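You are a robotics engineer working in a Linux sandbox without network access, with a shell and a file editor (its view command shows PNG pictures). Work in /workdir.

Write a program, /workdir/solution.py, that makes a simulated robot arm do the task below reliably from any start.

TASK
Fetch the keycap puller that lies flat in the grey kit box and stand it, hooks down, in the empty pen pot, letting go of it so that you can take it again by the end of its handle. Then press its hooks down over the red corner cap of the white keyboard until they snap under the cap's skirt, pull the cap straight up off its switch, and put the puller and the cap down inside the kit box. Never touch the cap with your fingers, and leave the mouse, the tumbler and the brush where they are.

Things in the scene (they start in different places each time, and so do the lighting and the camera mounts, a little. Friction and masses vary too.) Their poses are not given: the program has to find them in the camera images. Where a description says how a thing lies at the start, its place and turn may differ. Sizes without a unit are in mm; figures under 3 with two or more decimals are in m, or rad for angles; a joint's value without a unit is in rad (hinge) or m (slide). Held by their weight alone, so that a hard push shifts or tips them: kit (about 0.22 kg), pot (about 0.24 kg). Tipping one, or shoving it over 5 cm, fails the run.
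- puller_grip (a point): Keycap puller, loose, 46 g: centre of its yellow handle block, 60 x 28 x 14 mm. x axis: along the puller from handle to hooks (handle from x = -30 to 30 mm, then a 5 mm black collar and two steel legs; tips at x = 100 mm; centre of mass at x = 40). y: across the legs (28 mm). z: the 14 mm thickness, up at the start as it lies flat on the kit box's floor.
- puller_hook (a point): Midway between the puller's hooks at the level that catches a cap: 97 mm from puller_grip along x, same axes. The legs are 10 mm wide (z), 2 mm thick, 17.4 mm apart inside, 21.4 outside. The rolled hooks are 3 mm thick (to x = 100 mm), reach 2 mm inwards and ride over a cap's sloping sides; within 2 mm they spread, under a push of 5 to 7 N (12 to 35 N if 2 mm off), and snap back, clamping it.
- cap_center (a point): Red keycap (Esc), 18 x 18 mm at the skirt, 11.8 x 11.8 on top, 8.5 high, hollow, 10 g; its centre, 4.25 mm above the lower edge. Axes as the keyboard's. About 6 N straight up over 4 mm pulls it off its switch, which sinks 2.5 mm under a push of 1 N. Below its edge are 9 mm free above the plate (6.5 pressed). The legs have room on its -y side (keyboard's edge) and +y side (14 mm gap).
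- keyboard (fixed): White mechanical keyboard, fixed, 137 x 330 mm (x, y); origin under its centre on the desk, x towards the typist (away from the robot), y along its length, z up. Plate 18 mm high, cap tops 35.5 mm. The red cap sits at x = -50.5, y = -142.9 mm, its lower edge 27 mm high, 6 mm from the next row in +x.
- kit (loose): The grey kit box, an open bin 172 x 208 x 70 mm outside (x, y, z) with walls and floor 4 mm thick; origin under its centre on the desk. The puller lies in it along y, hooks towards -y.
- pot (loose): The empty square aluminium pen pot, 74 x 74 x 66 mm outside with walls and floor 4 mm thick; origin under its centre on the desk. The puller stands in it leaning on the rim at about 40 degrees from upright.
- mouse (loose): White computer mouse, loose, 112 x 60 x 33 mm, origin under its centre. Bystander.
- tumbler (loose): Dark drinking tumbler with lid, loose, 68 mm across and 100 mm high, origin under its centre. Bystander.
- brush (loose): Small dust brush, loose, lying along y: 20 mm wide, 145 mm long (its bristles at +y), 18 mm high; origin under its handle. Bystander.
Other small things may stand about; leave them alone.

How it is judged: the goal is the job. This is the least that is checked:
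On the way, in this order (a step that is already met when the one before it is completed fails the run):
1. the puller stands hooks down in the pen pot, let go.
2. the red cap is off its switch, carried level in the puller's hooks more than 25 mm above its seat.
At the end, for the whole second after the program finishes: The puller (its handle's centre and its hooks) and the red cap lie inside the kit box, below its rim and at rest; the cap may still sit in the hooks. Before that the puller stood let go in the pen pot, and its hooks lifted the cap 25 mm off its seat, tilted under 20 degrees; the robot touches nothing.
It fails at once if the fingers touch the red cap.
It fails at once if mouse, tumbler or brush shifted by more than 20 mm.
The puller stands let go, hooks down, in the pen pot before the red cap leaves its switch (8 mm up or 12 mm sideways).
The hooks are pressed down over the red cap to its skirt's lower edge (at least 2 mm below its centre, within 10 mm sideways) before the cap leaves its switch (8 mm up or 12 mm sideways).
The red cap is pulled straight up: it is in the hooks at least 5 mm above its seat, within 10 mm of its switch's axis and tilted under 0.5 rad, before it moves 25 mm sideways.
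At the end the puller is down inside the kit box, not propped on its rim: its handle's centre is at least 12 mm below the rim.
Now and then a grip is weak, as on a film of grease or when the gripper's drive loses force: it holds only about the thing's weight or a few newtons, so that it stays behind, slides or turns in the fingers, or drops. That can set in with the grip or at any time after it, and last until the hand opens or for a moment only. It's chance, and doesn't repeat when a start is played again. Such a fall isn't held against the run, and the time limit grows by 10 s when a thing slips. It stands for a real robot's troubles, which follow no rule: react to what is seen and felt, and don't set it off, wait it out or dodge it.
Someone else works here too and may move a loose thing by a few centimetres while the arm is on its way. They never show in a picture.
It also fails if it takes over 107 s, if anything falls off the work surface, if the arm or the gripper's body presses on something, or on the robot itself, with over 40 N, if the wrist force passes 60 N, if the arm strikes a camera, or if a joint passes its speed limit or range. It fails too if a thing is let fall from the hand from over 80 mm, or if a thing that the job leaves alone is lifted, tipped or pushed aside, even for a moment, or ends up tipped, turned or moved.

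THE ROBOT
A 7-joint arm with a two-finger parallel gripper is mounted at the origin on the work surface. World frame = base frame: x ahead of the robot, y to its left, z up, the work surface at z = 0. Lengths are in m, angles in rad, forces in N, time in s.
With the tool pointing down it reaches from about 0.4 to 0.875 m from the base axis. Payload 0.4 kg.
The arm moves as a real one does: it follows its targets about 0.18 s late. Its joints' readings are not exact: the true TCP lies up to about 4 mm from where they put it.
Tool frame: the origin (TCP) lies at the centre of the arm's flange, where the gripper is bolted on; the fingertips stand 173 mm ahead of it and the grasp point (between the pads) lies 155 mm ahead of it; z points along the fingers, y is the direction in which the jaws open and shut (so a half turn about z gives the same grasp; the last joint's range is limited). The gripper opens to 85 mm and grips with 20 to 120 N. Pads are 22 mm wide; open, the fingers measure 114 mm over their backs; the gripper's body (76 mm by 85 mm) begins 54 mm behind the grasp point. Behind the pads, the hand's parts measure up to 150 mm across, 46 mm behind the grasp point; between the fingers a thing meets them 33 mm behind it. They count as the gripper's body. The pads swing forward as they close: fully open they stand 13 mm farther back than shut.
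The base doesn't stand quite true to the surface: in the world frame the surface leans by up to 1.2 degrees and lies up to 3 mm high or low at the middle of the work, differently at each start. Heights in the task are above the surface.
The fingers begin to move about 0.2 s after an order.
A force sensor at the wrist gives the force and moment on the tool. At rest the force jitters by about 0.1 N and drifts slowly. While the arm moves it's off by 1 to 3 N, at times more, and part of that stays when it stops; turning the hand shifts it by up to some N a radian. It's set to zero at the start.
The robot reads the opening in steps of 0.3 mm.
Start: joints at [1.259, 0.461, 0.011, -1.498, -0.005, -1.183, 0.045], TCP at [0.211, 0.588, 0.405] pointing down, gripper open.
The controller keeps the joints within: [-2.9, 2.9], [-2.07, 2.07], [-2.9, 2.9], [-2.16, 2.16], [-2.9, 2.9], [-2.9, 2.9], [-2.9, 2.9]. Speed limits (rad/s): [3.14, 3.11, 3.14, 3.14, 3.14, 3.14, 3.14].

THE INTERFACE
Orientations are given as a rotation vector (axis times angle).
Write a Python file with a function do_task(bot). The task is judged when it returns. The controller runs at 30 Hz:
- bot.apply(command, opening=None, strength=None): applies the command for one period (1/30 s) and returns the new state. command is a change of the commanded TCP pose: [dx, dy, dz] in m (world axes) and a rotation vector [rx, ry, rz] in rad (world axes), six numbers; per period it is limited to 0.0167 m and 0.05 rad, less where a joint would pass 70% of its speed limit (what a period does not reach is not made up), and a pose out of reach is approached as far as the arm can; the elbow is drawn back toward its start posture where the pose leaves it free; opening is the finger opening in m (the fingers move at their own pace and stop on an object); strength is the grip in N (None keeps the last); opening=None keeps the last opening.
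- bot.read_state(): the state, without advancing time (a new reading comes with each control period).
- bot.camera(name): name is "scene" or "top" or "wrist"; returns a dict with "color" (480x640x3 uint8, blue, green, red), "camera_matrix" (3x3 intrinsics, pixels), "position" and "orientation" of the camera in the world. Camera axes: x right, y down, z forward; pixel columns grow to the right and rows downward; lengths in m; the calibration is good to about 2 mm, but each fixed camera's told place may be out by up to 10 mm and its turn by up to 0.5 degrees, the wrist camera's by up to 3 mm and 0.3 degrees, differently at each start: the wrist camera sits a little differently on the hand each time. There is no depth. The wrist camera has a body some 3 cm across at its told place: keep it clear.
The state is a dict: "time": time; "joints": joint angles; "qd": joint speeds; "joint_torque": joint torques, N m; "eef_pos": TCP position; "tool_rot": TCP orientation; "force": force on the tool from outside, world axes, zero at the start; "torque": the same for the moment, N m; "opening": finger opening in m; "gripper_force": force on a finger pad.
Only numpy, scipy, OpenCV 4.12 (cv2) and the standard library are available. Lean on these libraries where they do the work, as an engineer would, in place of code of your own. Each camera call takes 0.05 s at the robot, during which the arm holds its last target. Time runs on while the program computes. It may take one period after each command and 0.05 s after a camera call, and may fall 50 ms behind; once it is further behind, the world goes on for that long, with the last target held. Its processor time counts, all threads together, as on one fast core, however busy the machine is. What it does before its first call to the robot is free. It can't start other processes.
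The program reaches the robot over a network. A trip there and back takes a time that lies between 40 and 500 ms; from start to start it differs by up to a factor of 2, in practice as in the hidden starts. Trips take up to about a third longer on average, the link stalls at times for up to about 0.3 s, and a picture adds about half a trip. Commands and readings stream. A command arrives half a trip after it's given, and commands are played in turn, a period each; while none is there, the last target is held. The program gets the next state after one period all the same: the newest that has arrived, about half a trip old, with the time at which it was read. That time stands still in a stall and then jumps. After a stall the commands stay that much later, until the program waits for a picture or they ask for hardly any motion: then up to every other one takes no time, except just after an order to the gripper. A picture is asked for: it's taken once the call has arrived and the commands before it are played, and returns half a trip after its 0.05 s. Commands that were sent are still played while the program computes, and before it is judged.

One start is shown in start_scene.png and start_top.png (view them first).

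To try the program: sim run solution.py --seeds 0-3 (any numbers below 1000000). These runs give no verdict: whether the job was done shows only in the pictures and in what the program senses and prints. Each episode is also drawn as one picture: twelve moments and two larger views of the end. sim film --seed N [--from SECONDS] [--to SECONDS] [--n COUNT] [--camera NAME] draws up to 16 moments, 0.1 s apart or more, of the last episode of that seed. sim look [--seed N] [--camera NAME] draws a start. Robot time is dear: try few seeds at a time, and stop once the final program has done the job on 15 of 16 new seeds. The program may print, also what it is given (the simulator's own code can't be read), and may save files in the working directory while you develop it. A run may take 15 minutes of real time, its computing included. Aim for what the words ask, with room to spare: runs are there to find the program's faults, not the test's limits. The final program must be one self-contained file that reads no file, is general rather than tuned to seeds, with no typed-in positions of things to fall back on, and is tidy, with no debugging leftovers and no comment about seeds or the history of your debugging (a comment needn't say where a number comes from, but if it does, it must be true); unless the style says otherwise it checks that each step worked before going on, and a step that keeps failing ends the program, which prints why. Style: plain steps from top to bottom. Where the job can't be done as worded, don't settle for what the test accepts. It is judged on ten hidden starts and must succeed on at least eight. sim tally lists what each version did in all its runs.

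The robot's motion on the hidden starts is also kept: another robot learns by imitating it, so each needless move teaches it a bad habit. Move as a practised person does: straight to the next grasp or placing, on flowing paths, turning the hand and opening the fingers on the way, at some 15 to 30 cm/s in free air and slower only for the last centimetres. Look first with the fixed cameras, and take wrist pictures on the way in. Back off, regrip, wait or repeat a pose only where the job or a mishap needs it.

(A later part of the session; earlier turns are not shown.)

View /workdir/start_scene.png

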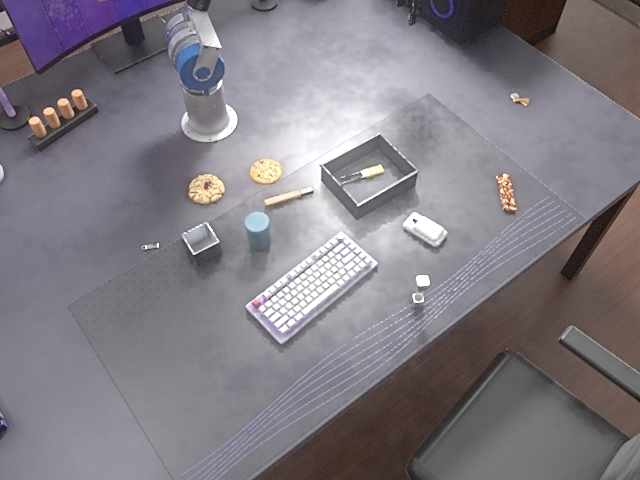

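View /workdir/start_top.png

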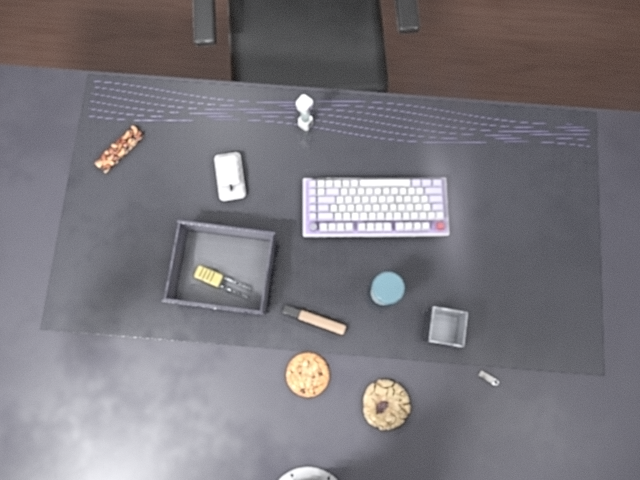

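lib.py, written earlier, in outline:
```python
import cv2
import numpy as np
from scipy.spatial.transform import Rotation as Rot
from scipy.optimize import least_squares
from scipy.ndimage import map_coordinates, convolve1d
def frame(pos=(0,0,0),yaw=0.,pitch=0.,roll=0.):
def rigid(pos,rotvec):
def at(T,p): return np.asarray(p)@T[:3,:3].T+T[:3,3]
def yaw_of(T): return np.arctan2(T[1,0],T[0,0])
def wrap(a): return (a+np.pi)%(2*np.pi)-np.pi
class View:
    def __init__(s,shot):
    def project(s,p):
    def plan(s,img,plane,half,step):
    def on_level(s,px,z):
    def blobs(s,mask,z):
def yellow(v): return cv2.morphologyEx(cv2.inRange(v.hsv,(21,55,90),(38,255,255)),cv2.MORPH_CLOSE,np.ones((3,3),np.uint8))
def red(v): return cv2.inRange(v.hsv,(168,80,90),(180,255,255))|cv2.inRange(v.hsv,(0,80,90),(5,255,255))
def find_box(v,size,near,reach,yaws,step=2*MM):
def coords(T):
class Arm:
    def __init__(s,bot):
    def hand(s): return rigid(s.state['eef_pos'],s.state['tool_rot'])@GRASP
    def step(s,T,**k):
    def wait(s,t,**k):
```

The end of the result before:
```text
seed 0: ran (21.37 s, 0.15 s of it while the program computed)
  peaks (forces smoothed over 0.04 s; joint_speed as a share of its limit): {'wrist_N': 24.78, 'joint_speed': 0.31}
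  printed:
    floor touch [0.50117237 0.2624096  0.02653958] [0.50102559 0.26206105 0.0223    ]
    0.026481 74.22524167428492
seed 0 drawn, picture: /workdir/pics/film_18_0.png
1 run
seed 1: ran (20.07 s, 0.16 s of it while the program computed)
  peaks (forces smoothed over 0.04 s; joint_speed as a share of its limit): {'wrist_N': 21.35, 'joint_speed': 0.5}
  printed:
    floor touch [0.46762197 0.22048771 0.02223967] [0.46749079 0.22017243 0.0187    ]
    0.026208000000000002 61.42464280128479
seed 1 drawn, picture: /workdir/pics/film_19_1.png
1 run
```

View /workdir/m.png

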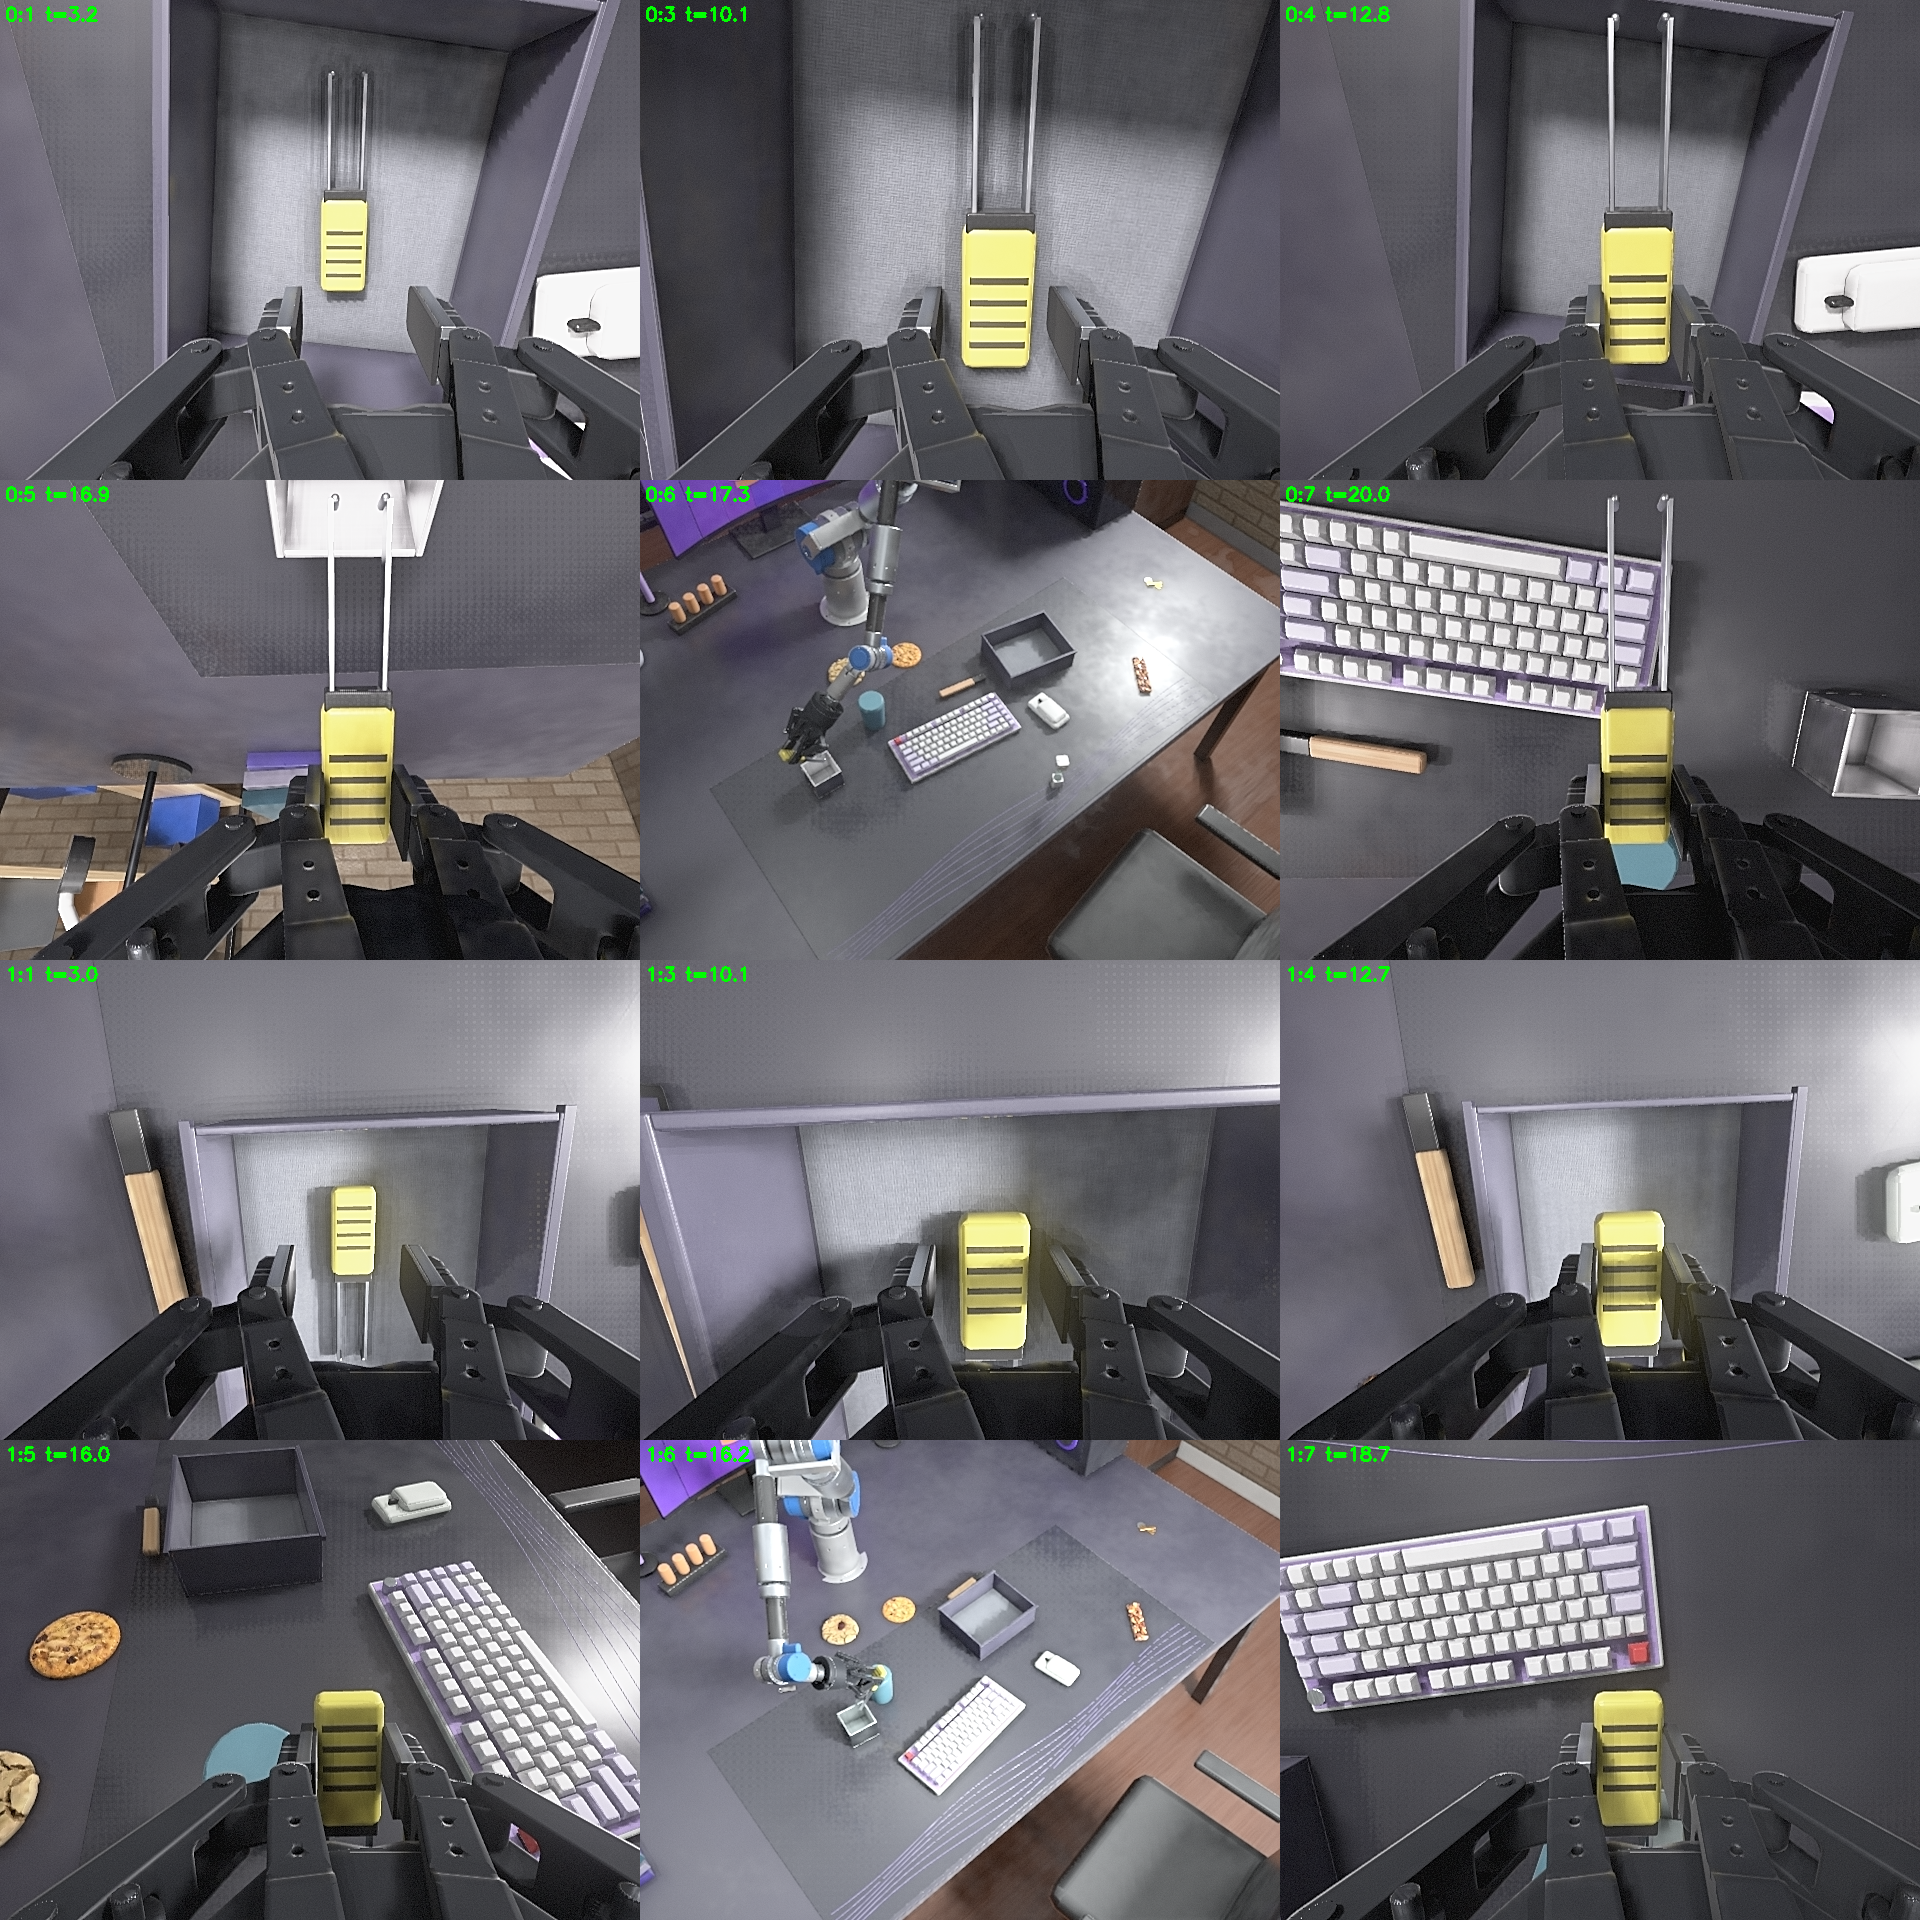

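```bash
cd /workdir; cat > lg.py <<'E'
import sys,pickle,numpy as np
from scipy.spatial.transform import Rotation as R
np.set_printoptions(precision=1,suppress=True,linewidth=170,floatmode='fixed')
L=pickle.load(open('d/run_%s.pkl'%sys.argv[1],'rb'))[0]
a,b,k=float(sys.argv[2]),float(sys.argv[3]),int(sys.argv[4])
C=L[0][3]['eef_pos']+np.cumsum([l[0][:3] for l in L],0)
for i in range(0,len(L),k):
    s=L[i][3]
    if a<=s['time']<=b: print(i,'%.2f'%s['time'],s['eef_pos']*1e3,'err',(C[i]-s['eef_pos'])*1e3,'F',s['force'],'M',s['torque']*100,'op',L[i][1],'%.1f %.1f'%(s['opening']*1e3,s['gripper_force']))
E
python3 lg.py 0 2.6 5.4 3; python3 lg.py 0 8.4 11.6 2
python3 -c "
import pickle,cv2,numpy as np
P0=pickle.load(open('d/run_0.pkl','rb'))[1];P1=pickle.load(open('d/run_1.pkl','rb'))[1]
c=lambda P,i,x,y:cv2.resize(P[i][2]['color'][y:y+180,x:x+120],None,fx=4,fy=4,interpolation=cv2.INTER_NEAREST)
m=np.hstack([c(P0,4,300,200),c(P1,5,290,230),c(P1,7,290,80),c(P0,4,300,0)])
f=m.astype(float);y=((np.minimum(f[...,1],f[...,2])-f[...,0])*1.5+40).clip(0,255).astype('uint8')
cv2.imwrite('m.png',np.vstack([m,cv2.merge([y]*3)]))"
```

View /workdir/m.png

```text
66 2.62 [489.7 274.1 271.7] err [ 13.1 -10.5  -8.7] F [-0.4 -0.9 -0.3] M [-4.7  0.7  1.0] op None 45.0 0.0
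69 2.73 [497.7 264.8 267.7] err [ 5.1 -1.1 -4.7] F [-0.3  0.1 -1.6] M [-5.4  1.3 -0.2] op None 45.0 0.0
72 2.83 [500.8 263.1 265.9] err [ 2.0  0.6 -2.9] F [-1.3  0.3 -0.0] M [-1.4  3.6  0.3] op None 45.0 0.0
75 3.26 [502.5 264.1 263.9] err [ 0.3 -0.4 -0.9] F [-1.1  0.2  0.0] M [0.3 4.4 0.3] op None 45.0 0.0
78 3.36 [502.7 263.9 263.8] err [ 0.1 -0.3 -1.3] F [-1.3 -0.0 -0.1] M [-0.3  4.4  0.3] op None 45.0 0.0
81 3.45 [502.8 263.9 263.8] err [-0.1 -0.3 -4.2] F [-1.4  0.1  0.1] M [0.5 4.7 0.7] op None 45.0 0.0
84 3.56 [502.9 263.8 263.8] err [ -0.4  -0.5 -11.2] F [-1.4  0.0 -0.0] M [-0.2  4.4  0.3] op None 45.0 0.0
87 3.66 [503.0 263.9 263.7] err [ -0.9  -0.9 -20.7] F [-1.6 -0.0 -0.1] M [0.1 4.6 0.4] op None 45.0 0.0
90 3.76 [503.6 264.2 262.3] err [ -1.9  -1.5 -29.3] F [-1.2  0.0  0.5] M [0.5 5.8 0.4] op None 45.0 0.0
93 3.86 [504.5 264.6 258.1] err [ -3.1  -2.2 -34.7] F [-0.8  0.3  0.4] M [1.3 3.3 1.4] op None 45.0 0.0
96 3.95 [503.9 264.2 250.4] err [ -2.7  -2.0 -34.0] F [-1.4  0.8 -0.3] M [0.6 5.0 0.3] op None 45.0 0.0
99 4.05 [502.9 263.4 240.2] err [ -1.9  -1.4 -26.7] F [-1.1  0.0  0.3] M [0.7 4.9 0.0] op None 45.0 0.0
102 4.16 [502.1 262.8 229.3] err [ -1.1  -0.8 -16.3] F [-1.1 -1.9 -0.6] M [ 1.0  5.3 -0.1] op None 45.0 0.0
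105 4.26 [501.6 262.4 221.0] err [-0.6 -0.3 -8.0] F [-1.0 -0.7  0.5] M [-0.5  4.3  0.1] op None 45.0 0.0
108 4.36 [501.3 262.2 216.1] err [-0.3 -0.1 -3.1] F [-1.6  0.0 -1.0] M [-0.1  5.3  0.8] op None 45.0 0.0
111 4.45 [501.3 262.1 214.4] err [-0.2 -0.1 -1.4] F [-1.2  0.4 -0.6] M [-0.2  5.3  0.8] op None 45.0 0.0
114 4.88 [501.1 262.2 213.8] err [-0.1 -0.2 -1.1] F [-1.4  0.0 -0.0] M [0.3 4.7 0.6] op None 45.0 0.0
117 4.99 [501.1 262.2 213.8] err [-0.1 -0.2 -2.0] F [-1.3 -0.0 -0.0] M [-0.2  4.5  0.0] op None 45.0 0.0
120 5.09 [501.1 262.2 213.8] err [-0.1 -0.1 -2.9] F [-1.4  0.2 -0.1] M [0.2 4.9 0.6] op None 45.0 0.0
123 5.19 [501.1 262.2 213.7] err [-0.1 -0.2 -3.7] F [-1.5 -0.2 -0.1] M [0.1 5.7 0.4] op None 45.0 0.0
126 5.28 [501.1 262.3 213.4] err [-0.1 -0.2 -4.3] F [-1.2 -0.1 -0.0] M [-0.2  5.2  0.4] op None 45.0 0.0
129 5.38 [501.1 262.3 212.4] err [-0.1 -0.2 -4.2] F [-1.4  0.3 -0.0] M [0.2 5.0 0.2] op None 45.0 0.0
220 8.43 [501.1 262.2 184.9] err [-0.1 -0.1 -4.0] F [-1.5 -0.0  0.3] M [-0.2  5.1  0.7] op None 45.0 0.0
222 8.47 [501.1 262.2 184.5] err [-0.1 -0.1 -4.2] F [-1.6 -0.0  0.3] M [0.2 5.2 0.7] op None 45.0 0.0
224 8.55 [501.1 262.2 183.8] err [-0.1 -0.1 -4.1] F [-1.3  0.0 -0.1] M [-0.2  4.9  0.2] op None 45.0 0.0
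226 8.62 [501.1 262.2 183.1] err [-0.1 -0.1 -4.0] F [-1.3 -0.4 -0.2] M [0.5 4.9 0.4] op None 45.0 0.0
228 8.69 [501.1 262.2 182.5] err [-0.1 -0.1 -4.0] F [-1.5  0.0  0.0] M [0.3 4.9 0.3] op None 45.0 0.0
230 8.76 [501.1 262.2 181.9] err [-0.1 -0.1 -4.0] F [-0.8  0.4  0.1] M [0.4 4.4 0.3] op None 45.0 0.0
232 8.82 [501.2 262.2 181.5] err [-0.1 -0.1 -4.2] F [-2.5  0.3  6.4] M [ 3.1 22.1  1.2] op None 45.0 3.3
234 8.89 [501.2 262.2 181.5] err [-0.1 -0.1 -4.2] F [-3.7 -0.1 10.1] M [-1.8 45.7  0.1] op None 45.0 5.0
236 8.96 [501.2 262.2 181.4] err [-0.2 -0.1 -4.0] F [-4.6 -0.5 14.1] M [-7.1 66.2  0.7] op None 45.0 7.1
238 9.03 [501.2 262.2 181.3] err [-0.2 -0.1 -3.5] F [-5.8 -0.7 18.5] M [-12.3  86.9   0.3] op None 45.0 9.2
240 9.09 [501.2 262.2 181.2] err [-0.2 -0.1 -2.2] F [-7.0 -1.0 22.3] M [-17.5 106.9   1.0] op None 45.0 11.1
242 9.16 [501.2 262.2 181.2] err [-0.2 -0.1 -0.3] F [-7.3 -1.1 23.9] M [-21.4 118.6   0.8] op None 45.0 11.9
244 9.22 [501.2 262.2 181.2] err [-0.1 -0.1  1.8] F [-7.8 -1.1 24.0] M [-18.3 126.3   0.5] op None 45.0 12.0
246 9.29 [501.2 262.2 181.2] err [-0.1 -0.0  3.4] F [-7.7 -0.9 23.9] M [-17.5 127.2   0.2] op None 45.0 12.0
248 9.36 [501.2 262.2 181.2] err [-0.1 -0.0  4.1] F [-7.9 -0.8 23.9] M [-17.3 126.6   0.3] op None 45.0 12.0
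250 9.43 [501.2 262.2 181.2] err [-0.1 -0.0  4.3] F [-7.5 -0.7 23.8] M [-14.8 120.6   0.4] op None 45.0 11.8
252 9.45 [501.2 262.2 181.2] err [-0.1 -0.0  4.3] F [-6.5 -0.3 22.9] M [ -5.5 101.5   0.3] op None 45.0 11.4
254 9.55 [501.2 262.2 181.2] err [-0.1 -0.1  4.3] F [-2.5  0.9 20.1] M [17.0 23.9 -0.7] op None 45.0 10.1
256 9.62 [501.2 262.2 181.4] err [-0.0 -0.0  4.1] F [ 0.1  1.5 10.7] M [ 27.8 -22.8  -0.7] op None 45.0 5.2
258 9.68 [501.2 262.2 181.5] err [-0.0 -0.0  4.0] F [0.8 1.5 7.7] M [ 31.8 -42.8  -1.5] op None 45.0 3.8
260 9.76 [501.1 262.1 181.5] err [0.1 0.1 4.0] F [0.5 1.2 6.5] M [ 25.8 -38.4  -1.3] op None 45.0 3.2
262 10.14 [501.0 262.0 181.5] err [0.1 0.2 4.0] F [0.5 1.3 6.0] M [ 24.0 -43.4   0.4] op 0.0 45.0 2.9
264 10.21 [501.0 262.0 181.5] err [0.1 0.2 4.0] F [0.6 1.2 5.9] M [ 23.9 -43.3   0.4] op 0.0 45.0 2.9
266 10.28 [501.0 262.0 181.5] err [0.1 0.2 4.0] F [0.7 1.3 6.0] M [ 23.7 -43.8   0.7] op 0.0 45.0 2.9
268 10.33 [501.0 262.0 181.5] err [0.1 0.2 4.0] F [0.6 1.2 5.9] M [ 24.3 -43.4   0.4] op 0.0 45.0 2.9
270 10.42 [501.0 262.0 181.5] err [0.1 0.2 4.0] F [0.5 1.2 6.1] M [ 23.8 -43.0   0.4] op 0.0 45.0 2.9
272 10.47 [501.0 262.0 181.5] err [0.1 0.2 4.0] F [0.7 1.3 6.1] M [ 23.4 -43.2   0.7] op 0.0 45.0 2.9
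274 10.54 [501.6 262.0 182.3] err [-0.5  0.2  3.3] F [ 2.9 -1.5 16.5] M [-33.0 -64.5   2.4] op 0.0 37.9 7.7
276 10.61 [501.8 261.9 183.2] err [-0.6  0.2  2.4] F [ 1.9 -2.3 16.8] M [-37.8 -65.2   2.0] op 0.0 28.1 12.0
278 10.68 [501.6 262.1 183.5] err [-0.4  0.1  2.0] F [-3.6  0.8 16.3] M [16.4 49.4 -8.2] op 0.0 26.5 74.1
280 10.75 [501.5 262.1 183.5] err [-0.4  0.1  2.0] F [-4.0  0.9 16.1] M [15.4 50.5 -8.3] op 0.0 26.5 74.2
282 10.81 [501.5 262.1 183.5] err [-0.4  0.1  2.0] F [-3.8  0.8 16.1] M [14.7 50.6 -8.7] op 0.0 26.5 74.2
284 10.88 [501.5 262.1 183.5] err [-0.4  0.1  2.0] F [-3.8  0.8 16.2] M [14.6 50.8 -8.5] op 0.0 26.5 74.2
286 10.94 [501.5 262.1 183.5] err [-0.4  0.1  2.0] F [-3.8  0.7 16.1] M [15.8 50.2 -8.3] op 0.0 26.5 74.2
288 11.02 [501.5 262.1 183.5] err [-0.4  0.1  2.0] F [-3.8  0.8 16.0] M [14.9 50.4 -9.0] op 0.0 26.5 74.2
290 11.07 [501.5 262.1 183.5] err [-0.4  0.1  2.0] F [-3.9  0.8 16.0] M [15.6 51.1 -9.2] op 0.0 26.5 74.2
292 11.13 [501.5 262.1 183.5] err [-0.4  0.1  2.0] F [-3.7  0.6 16.0] M [15.2 50.6 -8.8] op None 26.5 74.2
294 11.22 [501.5 262.1 183.5] err [-0.4  0.1  2.1] F [-4.0  0.9 15.8] M [14.8 50.7 -8.2] op None 26.5 74.2
296 11.28 [501.5 262.1 183.5] err [-0.4  0.1  2.9] F [-3.8  0.7 16.0] M [14.6 50.9 -7.7] op None 26.5 74.2
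298 11.35 [501.5 262.1 183.5] err [-0.4  0.1  6.0] F [-3.9  0.8 16.1] M [14.7 50.8 -7.7] op None 26.5 74.2
300 11.42 [501.5 262.1 183.5] err [-0.4  0.1 12.7] F [-3.9  0.6 16.1] M [14.6 51.0 -8.0] op None 26.5 74.2
302 11.47 [501.5 262.1 183.5] err [-0.4  0.1 22.9] F [-3.8  0.8 16.0] M [14.7 51.3 -7.5] op None 26.5 74.2
304 11.54 [501.5 262.1 183.5] err [-0.4  0.1 35.4] F [-3.3  1.0 15.5] M [20.6 39.6 -8.7] op None 26.5 74.0
```

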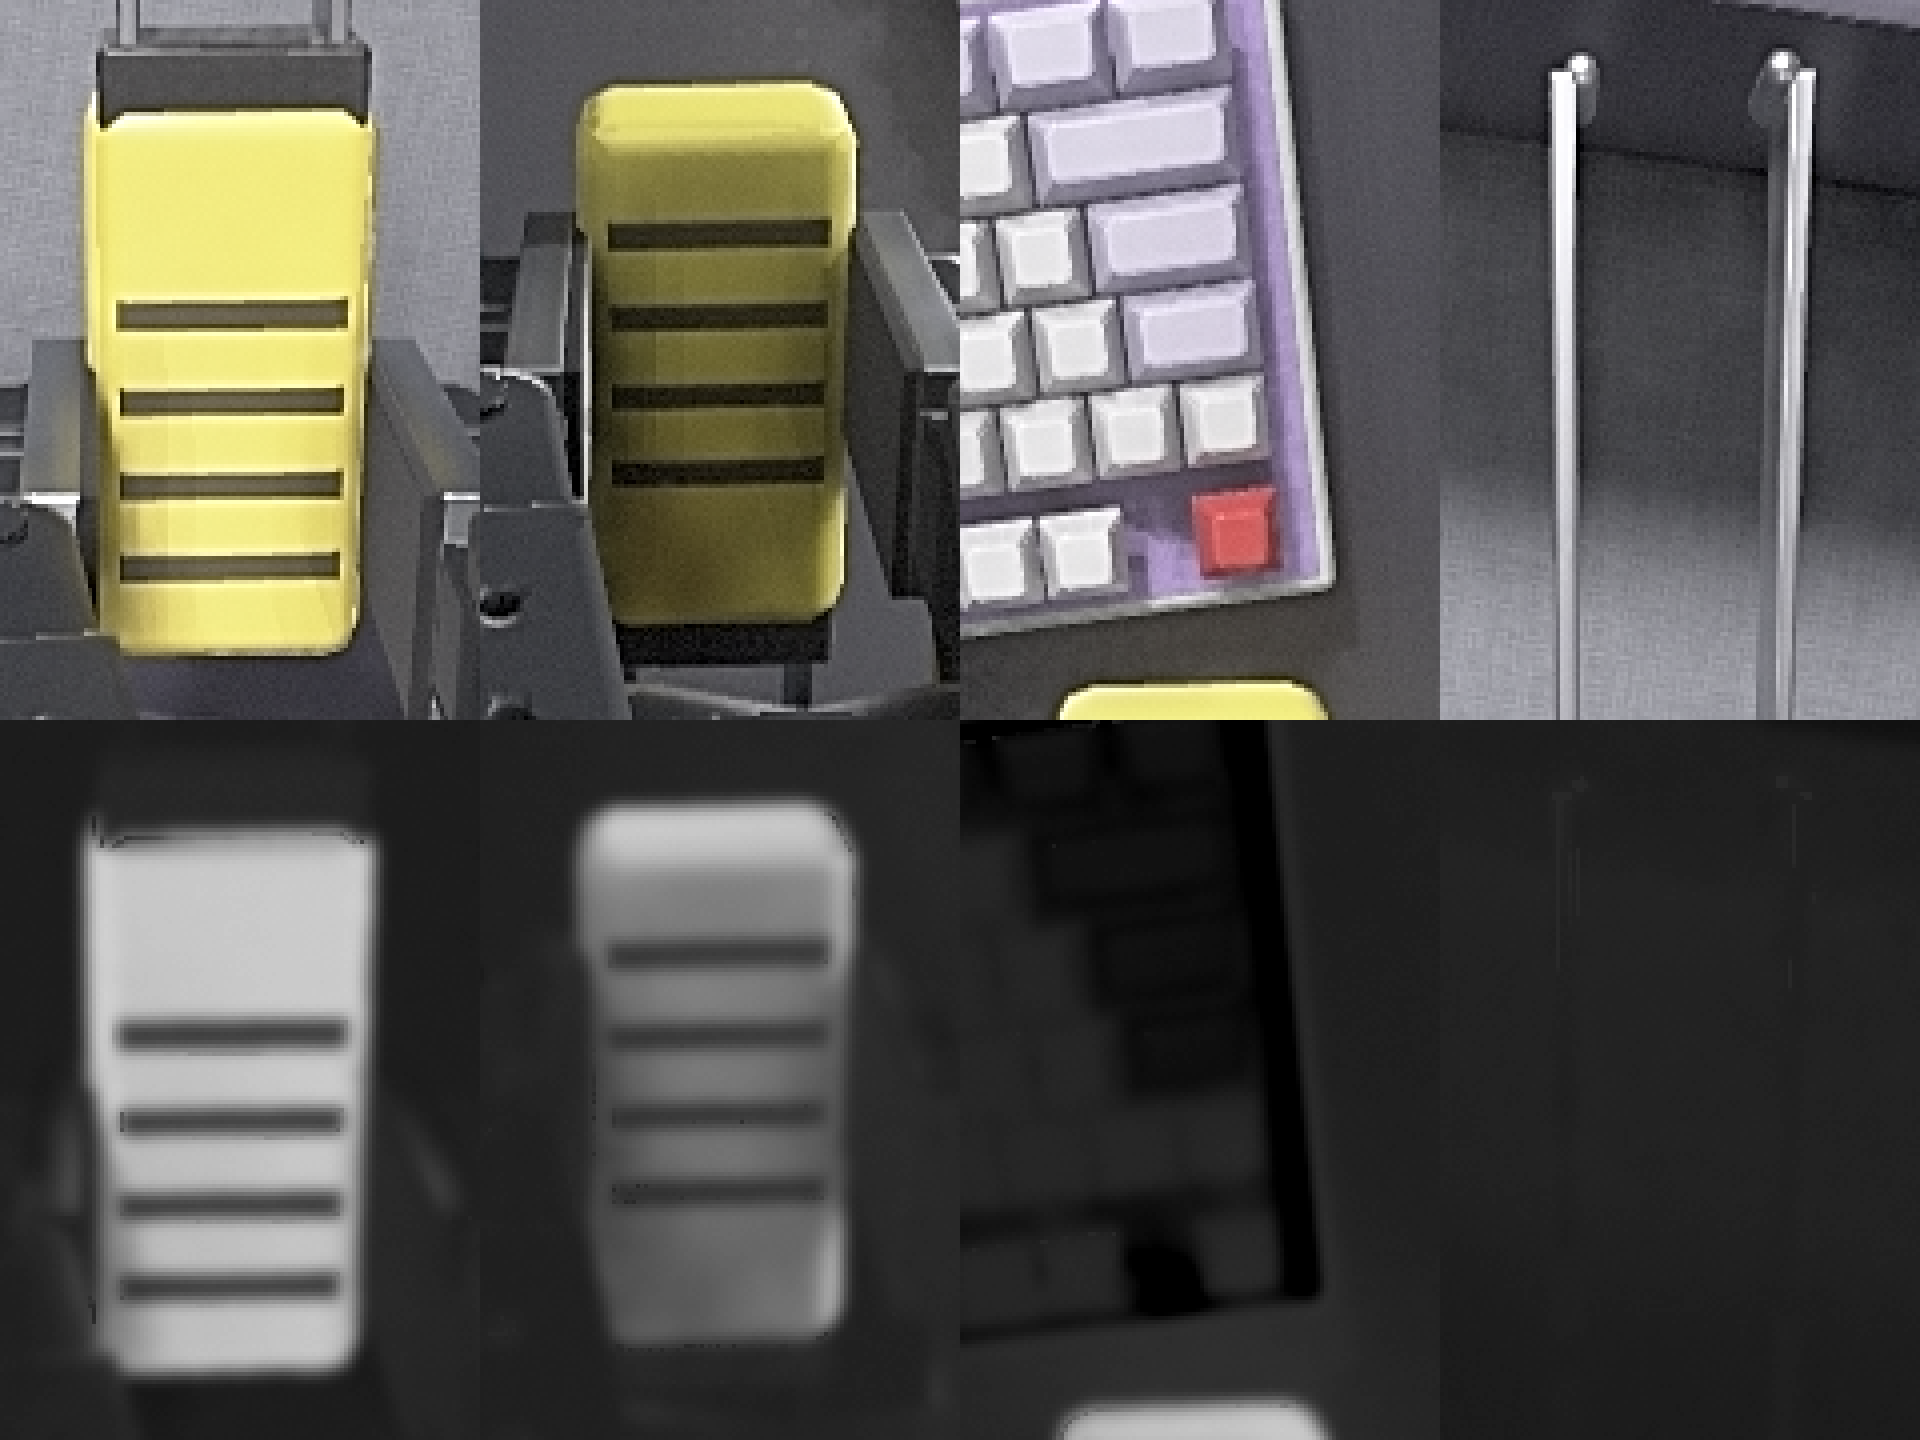

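```bash
cd /workdir; cat > t3.py <<'E'
from lib import *
import pickle,itertools
np.set_printoptions(precision=2,suppress=True,linewidth=150)
def rect(cx,cy,a,b,z): return np.array([[cx+a/2*i,cy+b/2*j,z] for i,j in((-1,-1),(1,-1),(1,1),(-1,1))])*MM
def sides(poly,n):
    t=(np.arange(n)+.5)/n;d=np.roll(poly,-1,0)-poly
    return (poly[:,None]+t[:,None]*d[:,None]).reshape(-1,3),np.repeat(d,n,0)
def search(v,img,T,p,d,r):
    u=v.project(at(T,p));t=v.project(at(T,p+.01*d))-u;t/=np.linalg.norm(t,axis=1)[:,None]
    n=np.c_[t[:,1],-t[:,0]];s=np.arange(-r-.75,r+.76,.25)
    q=u[:,None]+s[:,None]*n[:,None]
    g=map_coordinates(img,[q[...,1],q[...,0]],order=1);g=g[:,6:]-g[:,:-6]
    return u+s[3:-3][g.argmax(1)][:,None]*n,n
ball=np.array([[np.cos(a)*np.cos(b),np.sin(a)*np.cos(b),np.sin(b)] for a in np.arange(16)*np.pi/8 for b in np.linspace(-np.pi/2,np.pi/2,9)])
cor=np.array(list(itertools.product((-1,1),repeat=3)))
dirs=np.array([[np.cos(a),np.sin(a)] for a in np.arange(32)*np.pi/16])
def model(m):
    S=[sides(rect(m[0]+m[1]*k,0,m[2],m[3],7.1)[::-1],5) for k in range(4)]
    for y in(-9.7,9.7):
        p,d=sides(rect(67,y,56,2,5),8);k=abs(d[:,0])>.01;S.append((p[k],d[k]))
    return np.vstack([s[0] for s in S]),np.vstack([s[1] for s in S])
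V=[];T=[];SUP=[]
for s,idx in((0,(1,2,3)),(1,(1,2,3))):
    P=pickle.load(open('d/run_%d.pkl'%s,'rb'))[1]
    for i in idx:
        v=View(P[i][2]);y=min(v.blobs(yellow(v),.022),key=lambda b:abs(b[1]-.06)+abs(b[2]-.028))[0]
        if (y[1,0]>0)!=(s==0): y=y@frame(yaw=np.pi)
        f=v.bgr.astype(np.float32);Y=f[...,1:].min(2)-f[...,0]
        c=max(cv2.findContours((Y>50).astype('uint8'),0,1)[0],key=cv2.contourArea)[:,0]
        SUP.append((c@dirs.T).max(0)+.3);V.append(v);T.append(y@frame((0,0,-.007)))
m=np.array([-20,9.5,2.7,22.5,3.]);X=np.zeros((6,6))
def sup(k,x,m): return (V[k].project(at(T[k]@rigid(x[:3],x[3:]),((cor*(np.array([30,14,7])-m[4]))[:,None]+m[4]*ball).reshape(-1,3)*MM))@dirs.T).max(0)-SUP[k]
for r in(5,3,2,2):
    p,d=model(m);O=[search(v,cv2.GaussianBlur(v.gray,(0,0),.7),t@rigid(x[:3],x[3:]),p,d,r) for v,t,x in zip(V,T,X)]
    def res(z):
        m=z[:5];p,_=model(m);o=[]
        for k,x in enumerate(z[5:].reshape(-1,6)):
            e=((V[k].project(at(T[k]@rigid(x[:3],x[3:]),p))-O[k][0])*O[k][1]).sum(1)
            o+=[e[:80 if k>3 else None],sup(k,x,m),x[3:5]*50]
        return np.concatenate(o)
    z=least_squares(res,np.r_[m,X.ravel()],loss='soft_l1',f_scale=.5,x_scale='jac');m=z.x[:5];X=z.x[5:].reshape(-1,6);print(m,np.median(abs(z.fun)))
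for t,x in zip(T,X):
    c=coords(t@rigid(x[:3],x[3:]));print(c[:3]*1e3,np.degrees(wrap(c[3:])))
E
python3 t3.py
```

```text
[-17.67   9.32   2.72  22.95   4.86] 0.5607835034809443
[-17.5    9.22   2.68  22.69   4.73] 0.36285180775699377
[-17.49   9.2    2.65  22.59   4.59] 0.3046866176386798
[-17.41   9.17   2.63  22.41   4.54] 0.25728103359118587
[501.23 266.35  13.24] [85.34 -0.14  0.08]
[501.32 266.84  15.28] [85.37 -0.06  0.02]
[500.93 266.7   16.11] [85.32  0.07  0.22]
[466.93 211.55   5.76] [-90.84  -2.41  -1.18]
[466.8  212.54   8.85] [-92.05  -1.95  -0.99]
[466.21 209.61   1.72] [-93.37 -19.41  -1.24]
```

```bash
cd /workdir; cat > t4.py <<'E'
exec(open('t3.py').read().split('for r in(5')[0])
def model(m):
    S=[sides(rect(m[0]+m[1]*k,0,m[2],m[3],7.1)[::-1],5) for k in range(4)]
    for y in(-m[5],m[5]):
        p,d=sides(rect(67,y,56,2,5),8);k=abs(d[:,0])>.01;S.append((p[k],d[k]))
    return np.vstack([s[0] for s in S]),np.vstack([s[1] for s in S])
solid=lambda m:((cor*(np.array([m[6],m[7],7])-m[4]))[:,None]+m[4]*ball).reshape(-1,3)*MM
m=np.array([-17.5,9.2,2.7,22.5,4.,9.7,30,14]);O=[];PO=[]
for k,v in enumerate(V):
    x=np.zeros(6);p,d=model(m)
    for r in(5,3,2,2):
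        o=search(v,cv2.GaussianBlur(v.gray,(0,0),.7),T[k]@rigid(x[:3],x[3:]),p,d,r)
        x=least_squares(lambda x:np.r_[((v.project(at(T[k]@rigid(x[:3],x[3:]),p))-o[0])*o[1]).sum(1)[:80 if k>3 else None],sup(k,x,m),x[3:5]*300],x,loss='soft_l1',f_scale=.5,x_scale='jac').x
    O.append(o);PO.append(T[k]@rigid(x[:3],x[3:]));print(v.pose[:3,3]*1e3)
def res(z):
    m=z[:8];p,_=model(m);o=[]
    for k in range(6):
        x=z[8:].reshape(-1,6)[k//3];t=PO[k//3*3+1]@rigid(x[:3],x[3:])
        o+=[((V[k].project(at(t,p))-O[k][0])*O[k][1]).sum(1)[:80 if k>3 else None],(V[k].project(at(t,solid(m)))@dirs.T).max(0)-SUP[k]]
    return np.concatenate(o)
z=least_squares(res,np.r_[m,np.zeros(12)],loss='soft_l1',f_scale=.5,x_scale='jac');print(z.x[:8],np.median(abs(z.fun)))
for k in(0,1):
    x=z.x[8:].reshape(-1,6)[k];c=coords(PO[k*3+1]@rigid(x[:3],x[3:]));print(c[:3]*1e3,np.degrees(wrap(c[3:])))
# straightness of long edges
def straight(g,a,b,sg):
    a=np.array(a,float);b=np.array(b,float);t=np.linspace(0,1,60);n=(b-a)[::-1]*[1,-1];n/=np.linalg.norm(n);s=np.arange(-6,6,.1)
    q=(a+t[:,None]*(b-a))[:,None]+s[:,None]*n;G=np.gradient(map_coordinates(cv2.GaussianBlur(g,(0,0),1),[q[...,1],q[...,0]],order=3),axis=1)*sg
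    e=s[G.argmax(1)];c=np.polyfit(2*t-1,e,2);print('sag',c,np.std(e-np.polyval(c,2*t-1)))
P=pickle.load(open('d/run_1.pkl','rb'))[1]
straight(View(P[7][2]).gray,(5,116),(365,66),-1)
straight(View(P[3][2]).gray,(15,153),(630,126),-1)
P=pickle.load(open('d/run_0.pkl','rb'))[1]
straight(View(P[7][2]).gray,(5,24),(320,70),-1)
straight(View(P[1][2]).gray,(155,5),(154,340),1)
E
python3 t4.py
```

```text
[493.49 332.71 233.23]
[492.89 330.51 182.65]
[492.59 330.24 150.18]
[448.35 297.54 234.1 ]
[455.31 288.12 182.68]
[454.66 287.69 147.85]
[-16.98   8.78   2.53  21.79   4.13   9.74  28.35  13.76] 0.3757277710849445
[500.88 268.3   19.11] [85.1   2.74  0.68]
[465.75 214.73  14.63] [-90.66  -1.81  -2.92]
sag [-0.05  1.38  0.11] 0.060452672717062374
sag [ 1.23 -0.38 -2.06] 0.7781148599476754
sag [-0.1  -2.31  0.75] 0.06469692588061983
sag [ 0.67  1.1  -2.4 ] 0.18059308119491063
```

```bash
cd /workdir; cat >> t4.py <<'E'
out=[]
for k,zz in((2,.005),(2,.007),(1,.005),(4,.007),(3,.005)):
    x=z.x[8:].reshape(-1,6)[k//3];t=PO[k//3*3+1]@rigid(x[:3],x[3:])
    im=V[k].plan(V[k].bgr,t@frame((.035,0,zz)),.075,.0001)[750-170:750+170].copy()
    for xx in range(-35,110,5): cv2.line(im,(400+xx*10,0),(400+xx*10,340 if xx in(-30,30,35,100) else 15),(0,0,255),1)
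    for yy in(-140,140): cv2.line(im,(0,170+yy),(1500,170+yy),(0,0,255),1)
    out.append(im)
cv2.imwrite('m.png',np.vstack(out))
E
python3 t4.py >/dev/null
```

View /workdir/m.png

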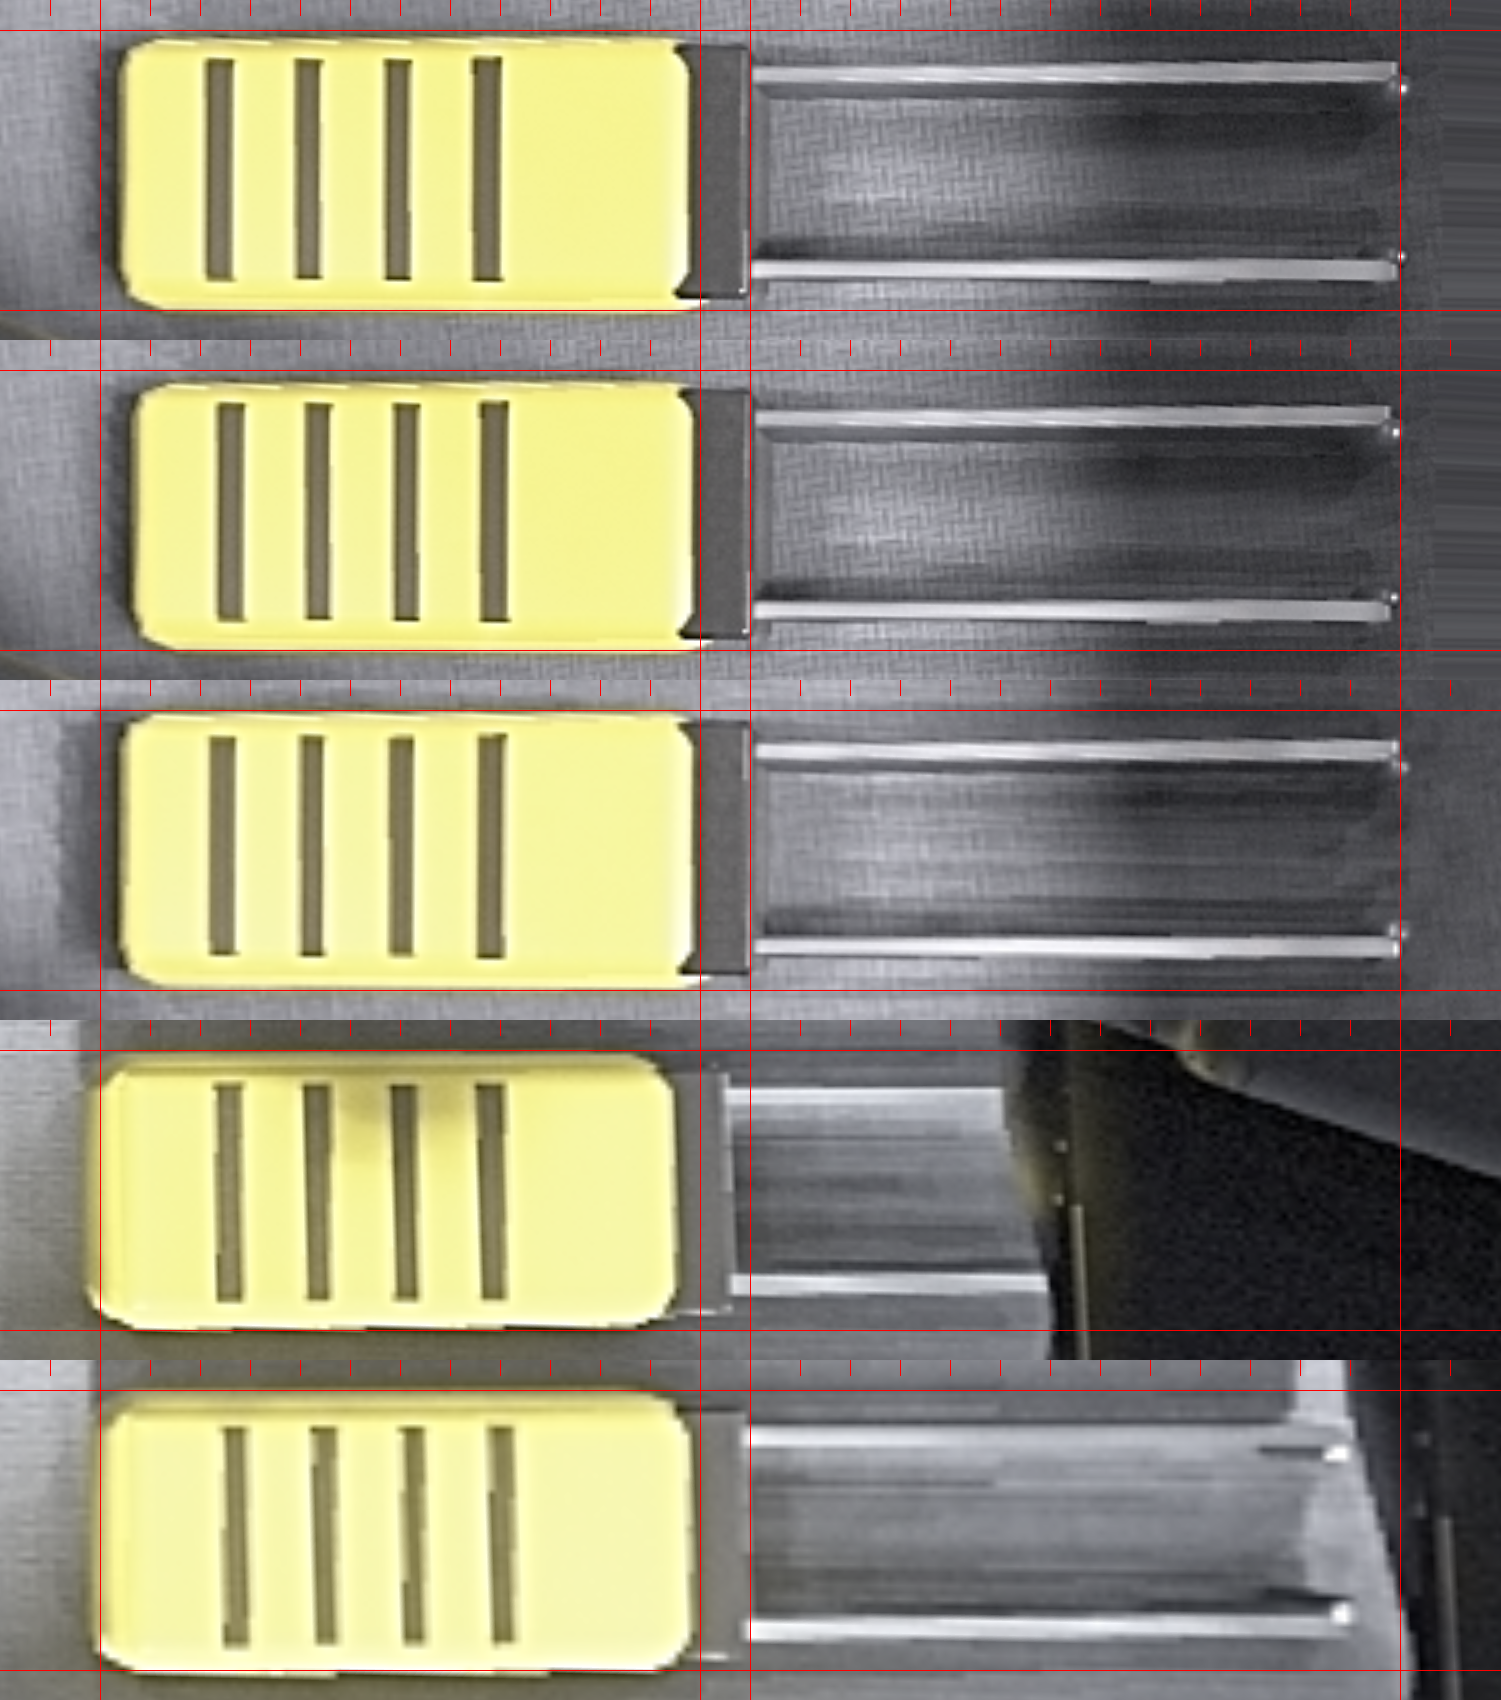

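```bash
cd /workdir; cat > t5.py <<'E'
exec(open('t4.py').read().split('def res(z)')[0])
m0=np.array([-18,9,2.55,22.1,4,9.7]);p,d=model(m0)
def res(z):
    m=z[:5];o=[];q=p.copy();q[:80,2]=m[4]*MM
    S=(((cor*(np.array([m[0],m[1],7])-m[2]))[:,None]+m[2]*ball).reshape(-1,3)+[m[3],0,0])*MM
    for k in range(6):
        x=z[5:].reshape(-1,6)[k];t=PO[k]@rigid(x[:3],x[3:])
        o+=[((V[k].project(at(t,q))-O[k][0])*O[k][1]).sum(1)[:80 if k>3 else None],.3*((V[k].project(at(t,S))@dirs.T).max(0)-SUP[k]),[(t[2,0]+.028)*100,t[2,1]*100]]
    return np.concatenate(o+[[(m[4]-7.3)*5]])
z=least_squares(res,np.r_[30,14,4,0,7.2,np.zeros(36)],loss='soft_l1',f_scale=.5,x_scale='jac');print(z.x[:5],np.median(abs(z.fun)))
for k in range(6):
    x=z.x[5:].reshape(-1,6)[k];c=coords(PO[k]@rigid(x[:3],x[3:]));print(c[:3]*1e3,np.degrees(wrap(c[3:])))
E
python3 t5.py
cat > t6.py <<'E'
from lib import *
np.set_printoptions(precision=2,suppress=True,linewidth=170)
def joints(h):
    w=at(h,(0,0,-.28))-[0,0,.273];d=np.linalg.norm(w);bend=2*np.arccos(min(d/.921,1))
    f=frame(yaw=np.arctan2(w[1],w[0]),pitch=np.arccos(w[2]/d)+bend/2)
    return np.r_[bend,Rot.from_matrix((inv(f)@h@frame(yaw=np.pi))[:3,:3]).as_euler('ZYZ')]
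for pot in((.44,-.265,-.16),(.42,-.25,.26),(.63,-.32,-.16),(.63,-.43,0),(.39,-.43,.05)):
  print(pot)
  for k in range(8):
    P=frame((*pot[:2],0),pot[2]+k*np.pi/4)@frame((.0255,0,.007),0,np.radians(50))@frame((-.1,0,0))
    print(k*45,joints(P@frame((-.005,0,.014),0,0,np.pi)),joints(P@frame((-.012,0,0),0,-np.pi/2,np.pi)))
E
python3 t6.py
```

```text
[493.49 332.71 233.23]
[492.89 330.51 182.65]
[492.59 330.24 150.18]
[448.35 297.54 234.1 ]
[455.31 288.12 182.68]
[454.66 287.69 147.85]
[28.35 13.66  3.18 -0.55  6.73] 0.19340563952355716
[501.18 268.24  17.11] [85.25  1.57  0.04]
[501.26 268.47  17.71] [85.26  1.47  0.06]
[500.9  268.33  18.01] [85.23  1.24  0.06]
[466.67 212.96  10.83] [-90.56   1.08  -0.14]
[466.41 213.49  12.36] [-90.66   0.91  -0.09]
[465.07 213.22  13.03] [-90.27   0.73  -0.2 ]
(0.44, -0.265, -0.16)
0 [ 1.46 -0.22  1.7  -0.21] [ 2.44  1.86  0.42 -2.42]
45 [ 1.7  -0.65  1.41 -0.55] [ 2.06  0.94  0.92 -2.33]
90 [ 2.05 -1.17  0.98 -0.68] [ 1.62  0.52  1.35 -2.55]
135 [ 2.36 -2.21  0.58 -0.42] [ 1.32  0.18  1.64 -2.91]
180 [2.36 2.25 0.57 0.41] [ 1.31 -0.17  1.64  2.92]
225 [2.06 1.19 0.97 0.68] [ 1.61 -0.51  1.36  2.55]
270 [1.7  0.66 1.4  0.56] [ 2.05 -0.93  0.93  2.34]
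315 [1.46 0.23 1.69 0.22] [ 2.43 -1.82  0.43  2.4 ]
(0.42, -0.25, 0.26)
0 [ 1.63 -0.44  1.54 -0.39] [ 2.32  1.26  0.7  -2.34]
45 [ 1.94 -0.89  1.18 -0.62] [ 1.88  0.69  1.14 -2.46]
90 [ 2.29 -1.62  0.76 -0.58] [ 1.51  0.34  1.5  -2.74]
135 [2.47 3.11 0.52 0.01] [ 1.36 -0.01  1.64  3.14]
180 [2.28 1.59 0.77 0.59] [ 1.52 -0.34  1.49  2.73]
225 [1.93 0.88 1.19 0.61] [ 1.9  -0.7   1.13  2.45]
270 [1.63 0.43 1.55 0.38] [ 2.33 -1.29  0.68  2.34]
315 [ 1.51 -0.01  1.7  -0.01] [ 2.56  3.09  0.28 -3.11]
(0.63, -0.32, -0.16)
0 [ 0.58 -0.22  2.13 -0.28] [ 2.    1.6   0.28 -1.95]
45 [ 1.01 -0.64  1.69 -0.76] [ 1.62  0.91  0.93 -2.03]
90 [ 1.5  -1.04  1.09 -0.98] [ 1.01  0.57  1.54 -2.3 ]
135 [ 1.86 -1.81  0.48 -0.87] [ 0.24  0.27  2.14 -2.71]
180 [1.9  2.13 0.37 0.71] [ 0.   -0.2   2.28  2.83]
225 [1.59 1.15 0.96 0.99] [ 0.87 -0.51  1.67  2.37]
270 [1.11 0.72 1.57 0.82] [ 1.5  -0.83  1.06  2.08]
315 [0.64 0.33 2.07 0.41] [ 1.95 -1.38  0.42  1.92]
(0.63, -0.43, 0)
0 [ 0.1  -0.49  2.28 -0.66] [ 1.75  1.16  0.54 -1.79]
45 [ 0.96 -0.78  1.55 -0.95] [ 1.22  0.75  1.21 -2.03]
90 [ 1.49 -1.19  0.88 -1.11] [ 0.3   0.5   1.95 -2.31]
135 [ 1.77 -2.29  0.25 -0.68] [ 0.    0.12  2.29 -2.95]
180 [1.66 1.52 0.56 1.08] [ 0.   -0.37  2.22  2.55]
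225 [1.24 0.95 1.23 1.05] [ 0.87 -0.62  1.54  2.16]
270 [0.61 0.62 1.9  0.81] [ 1.53 -0.94  0.86  1.9 ]
315 [0.   0.18 2.43 0.23] [ 1.88 -1.5   0.17  1.7 ]
(0.39, -0.43, 0.05)
0 [ 1.38 -0.51  1.62 -0.51] [ 2.07  1.14  0.74 -2.2 ]
45 [ 1.75 -0.95  1.18 -0.75] [ 1.59  0.65  1.26 -2.37]
90 [ 2.11 -1.68  0.67 -0.71] [ 1.16  0.31  1.66 -2.72]
135 [2.25 2.87 0.43 0.15] [ 1.01 -0.05  1.81  3.08]
180 [2.03 1.44 0.8  0.76] [ 1.25 -0.4   1.58  2.61]
225 [1.65 0.82 1.3  0.71] [ 1.71 -0.75  1.13  2.31]
270 [1.31 0.4  1.71 0.42] [ 2.17 -1.34  0.6   2.19]
315 [ 1.19 -0.06  1.85 -0.06] [ 2.34  2.65  0.22 -2.79]
```

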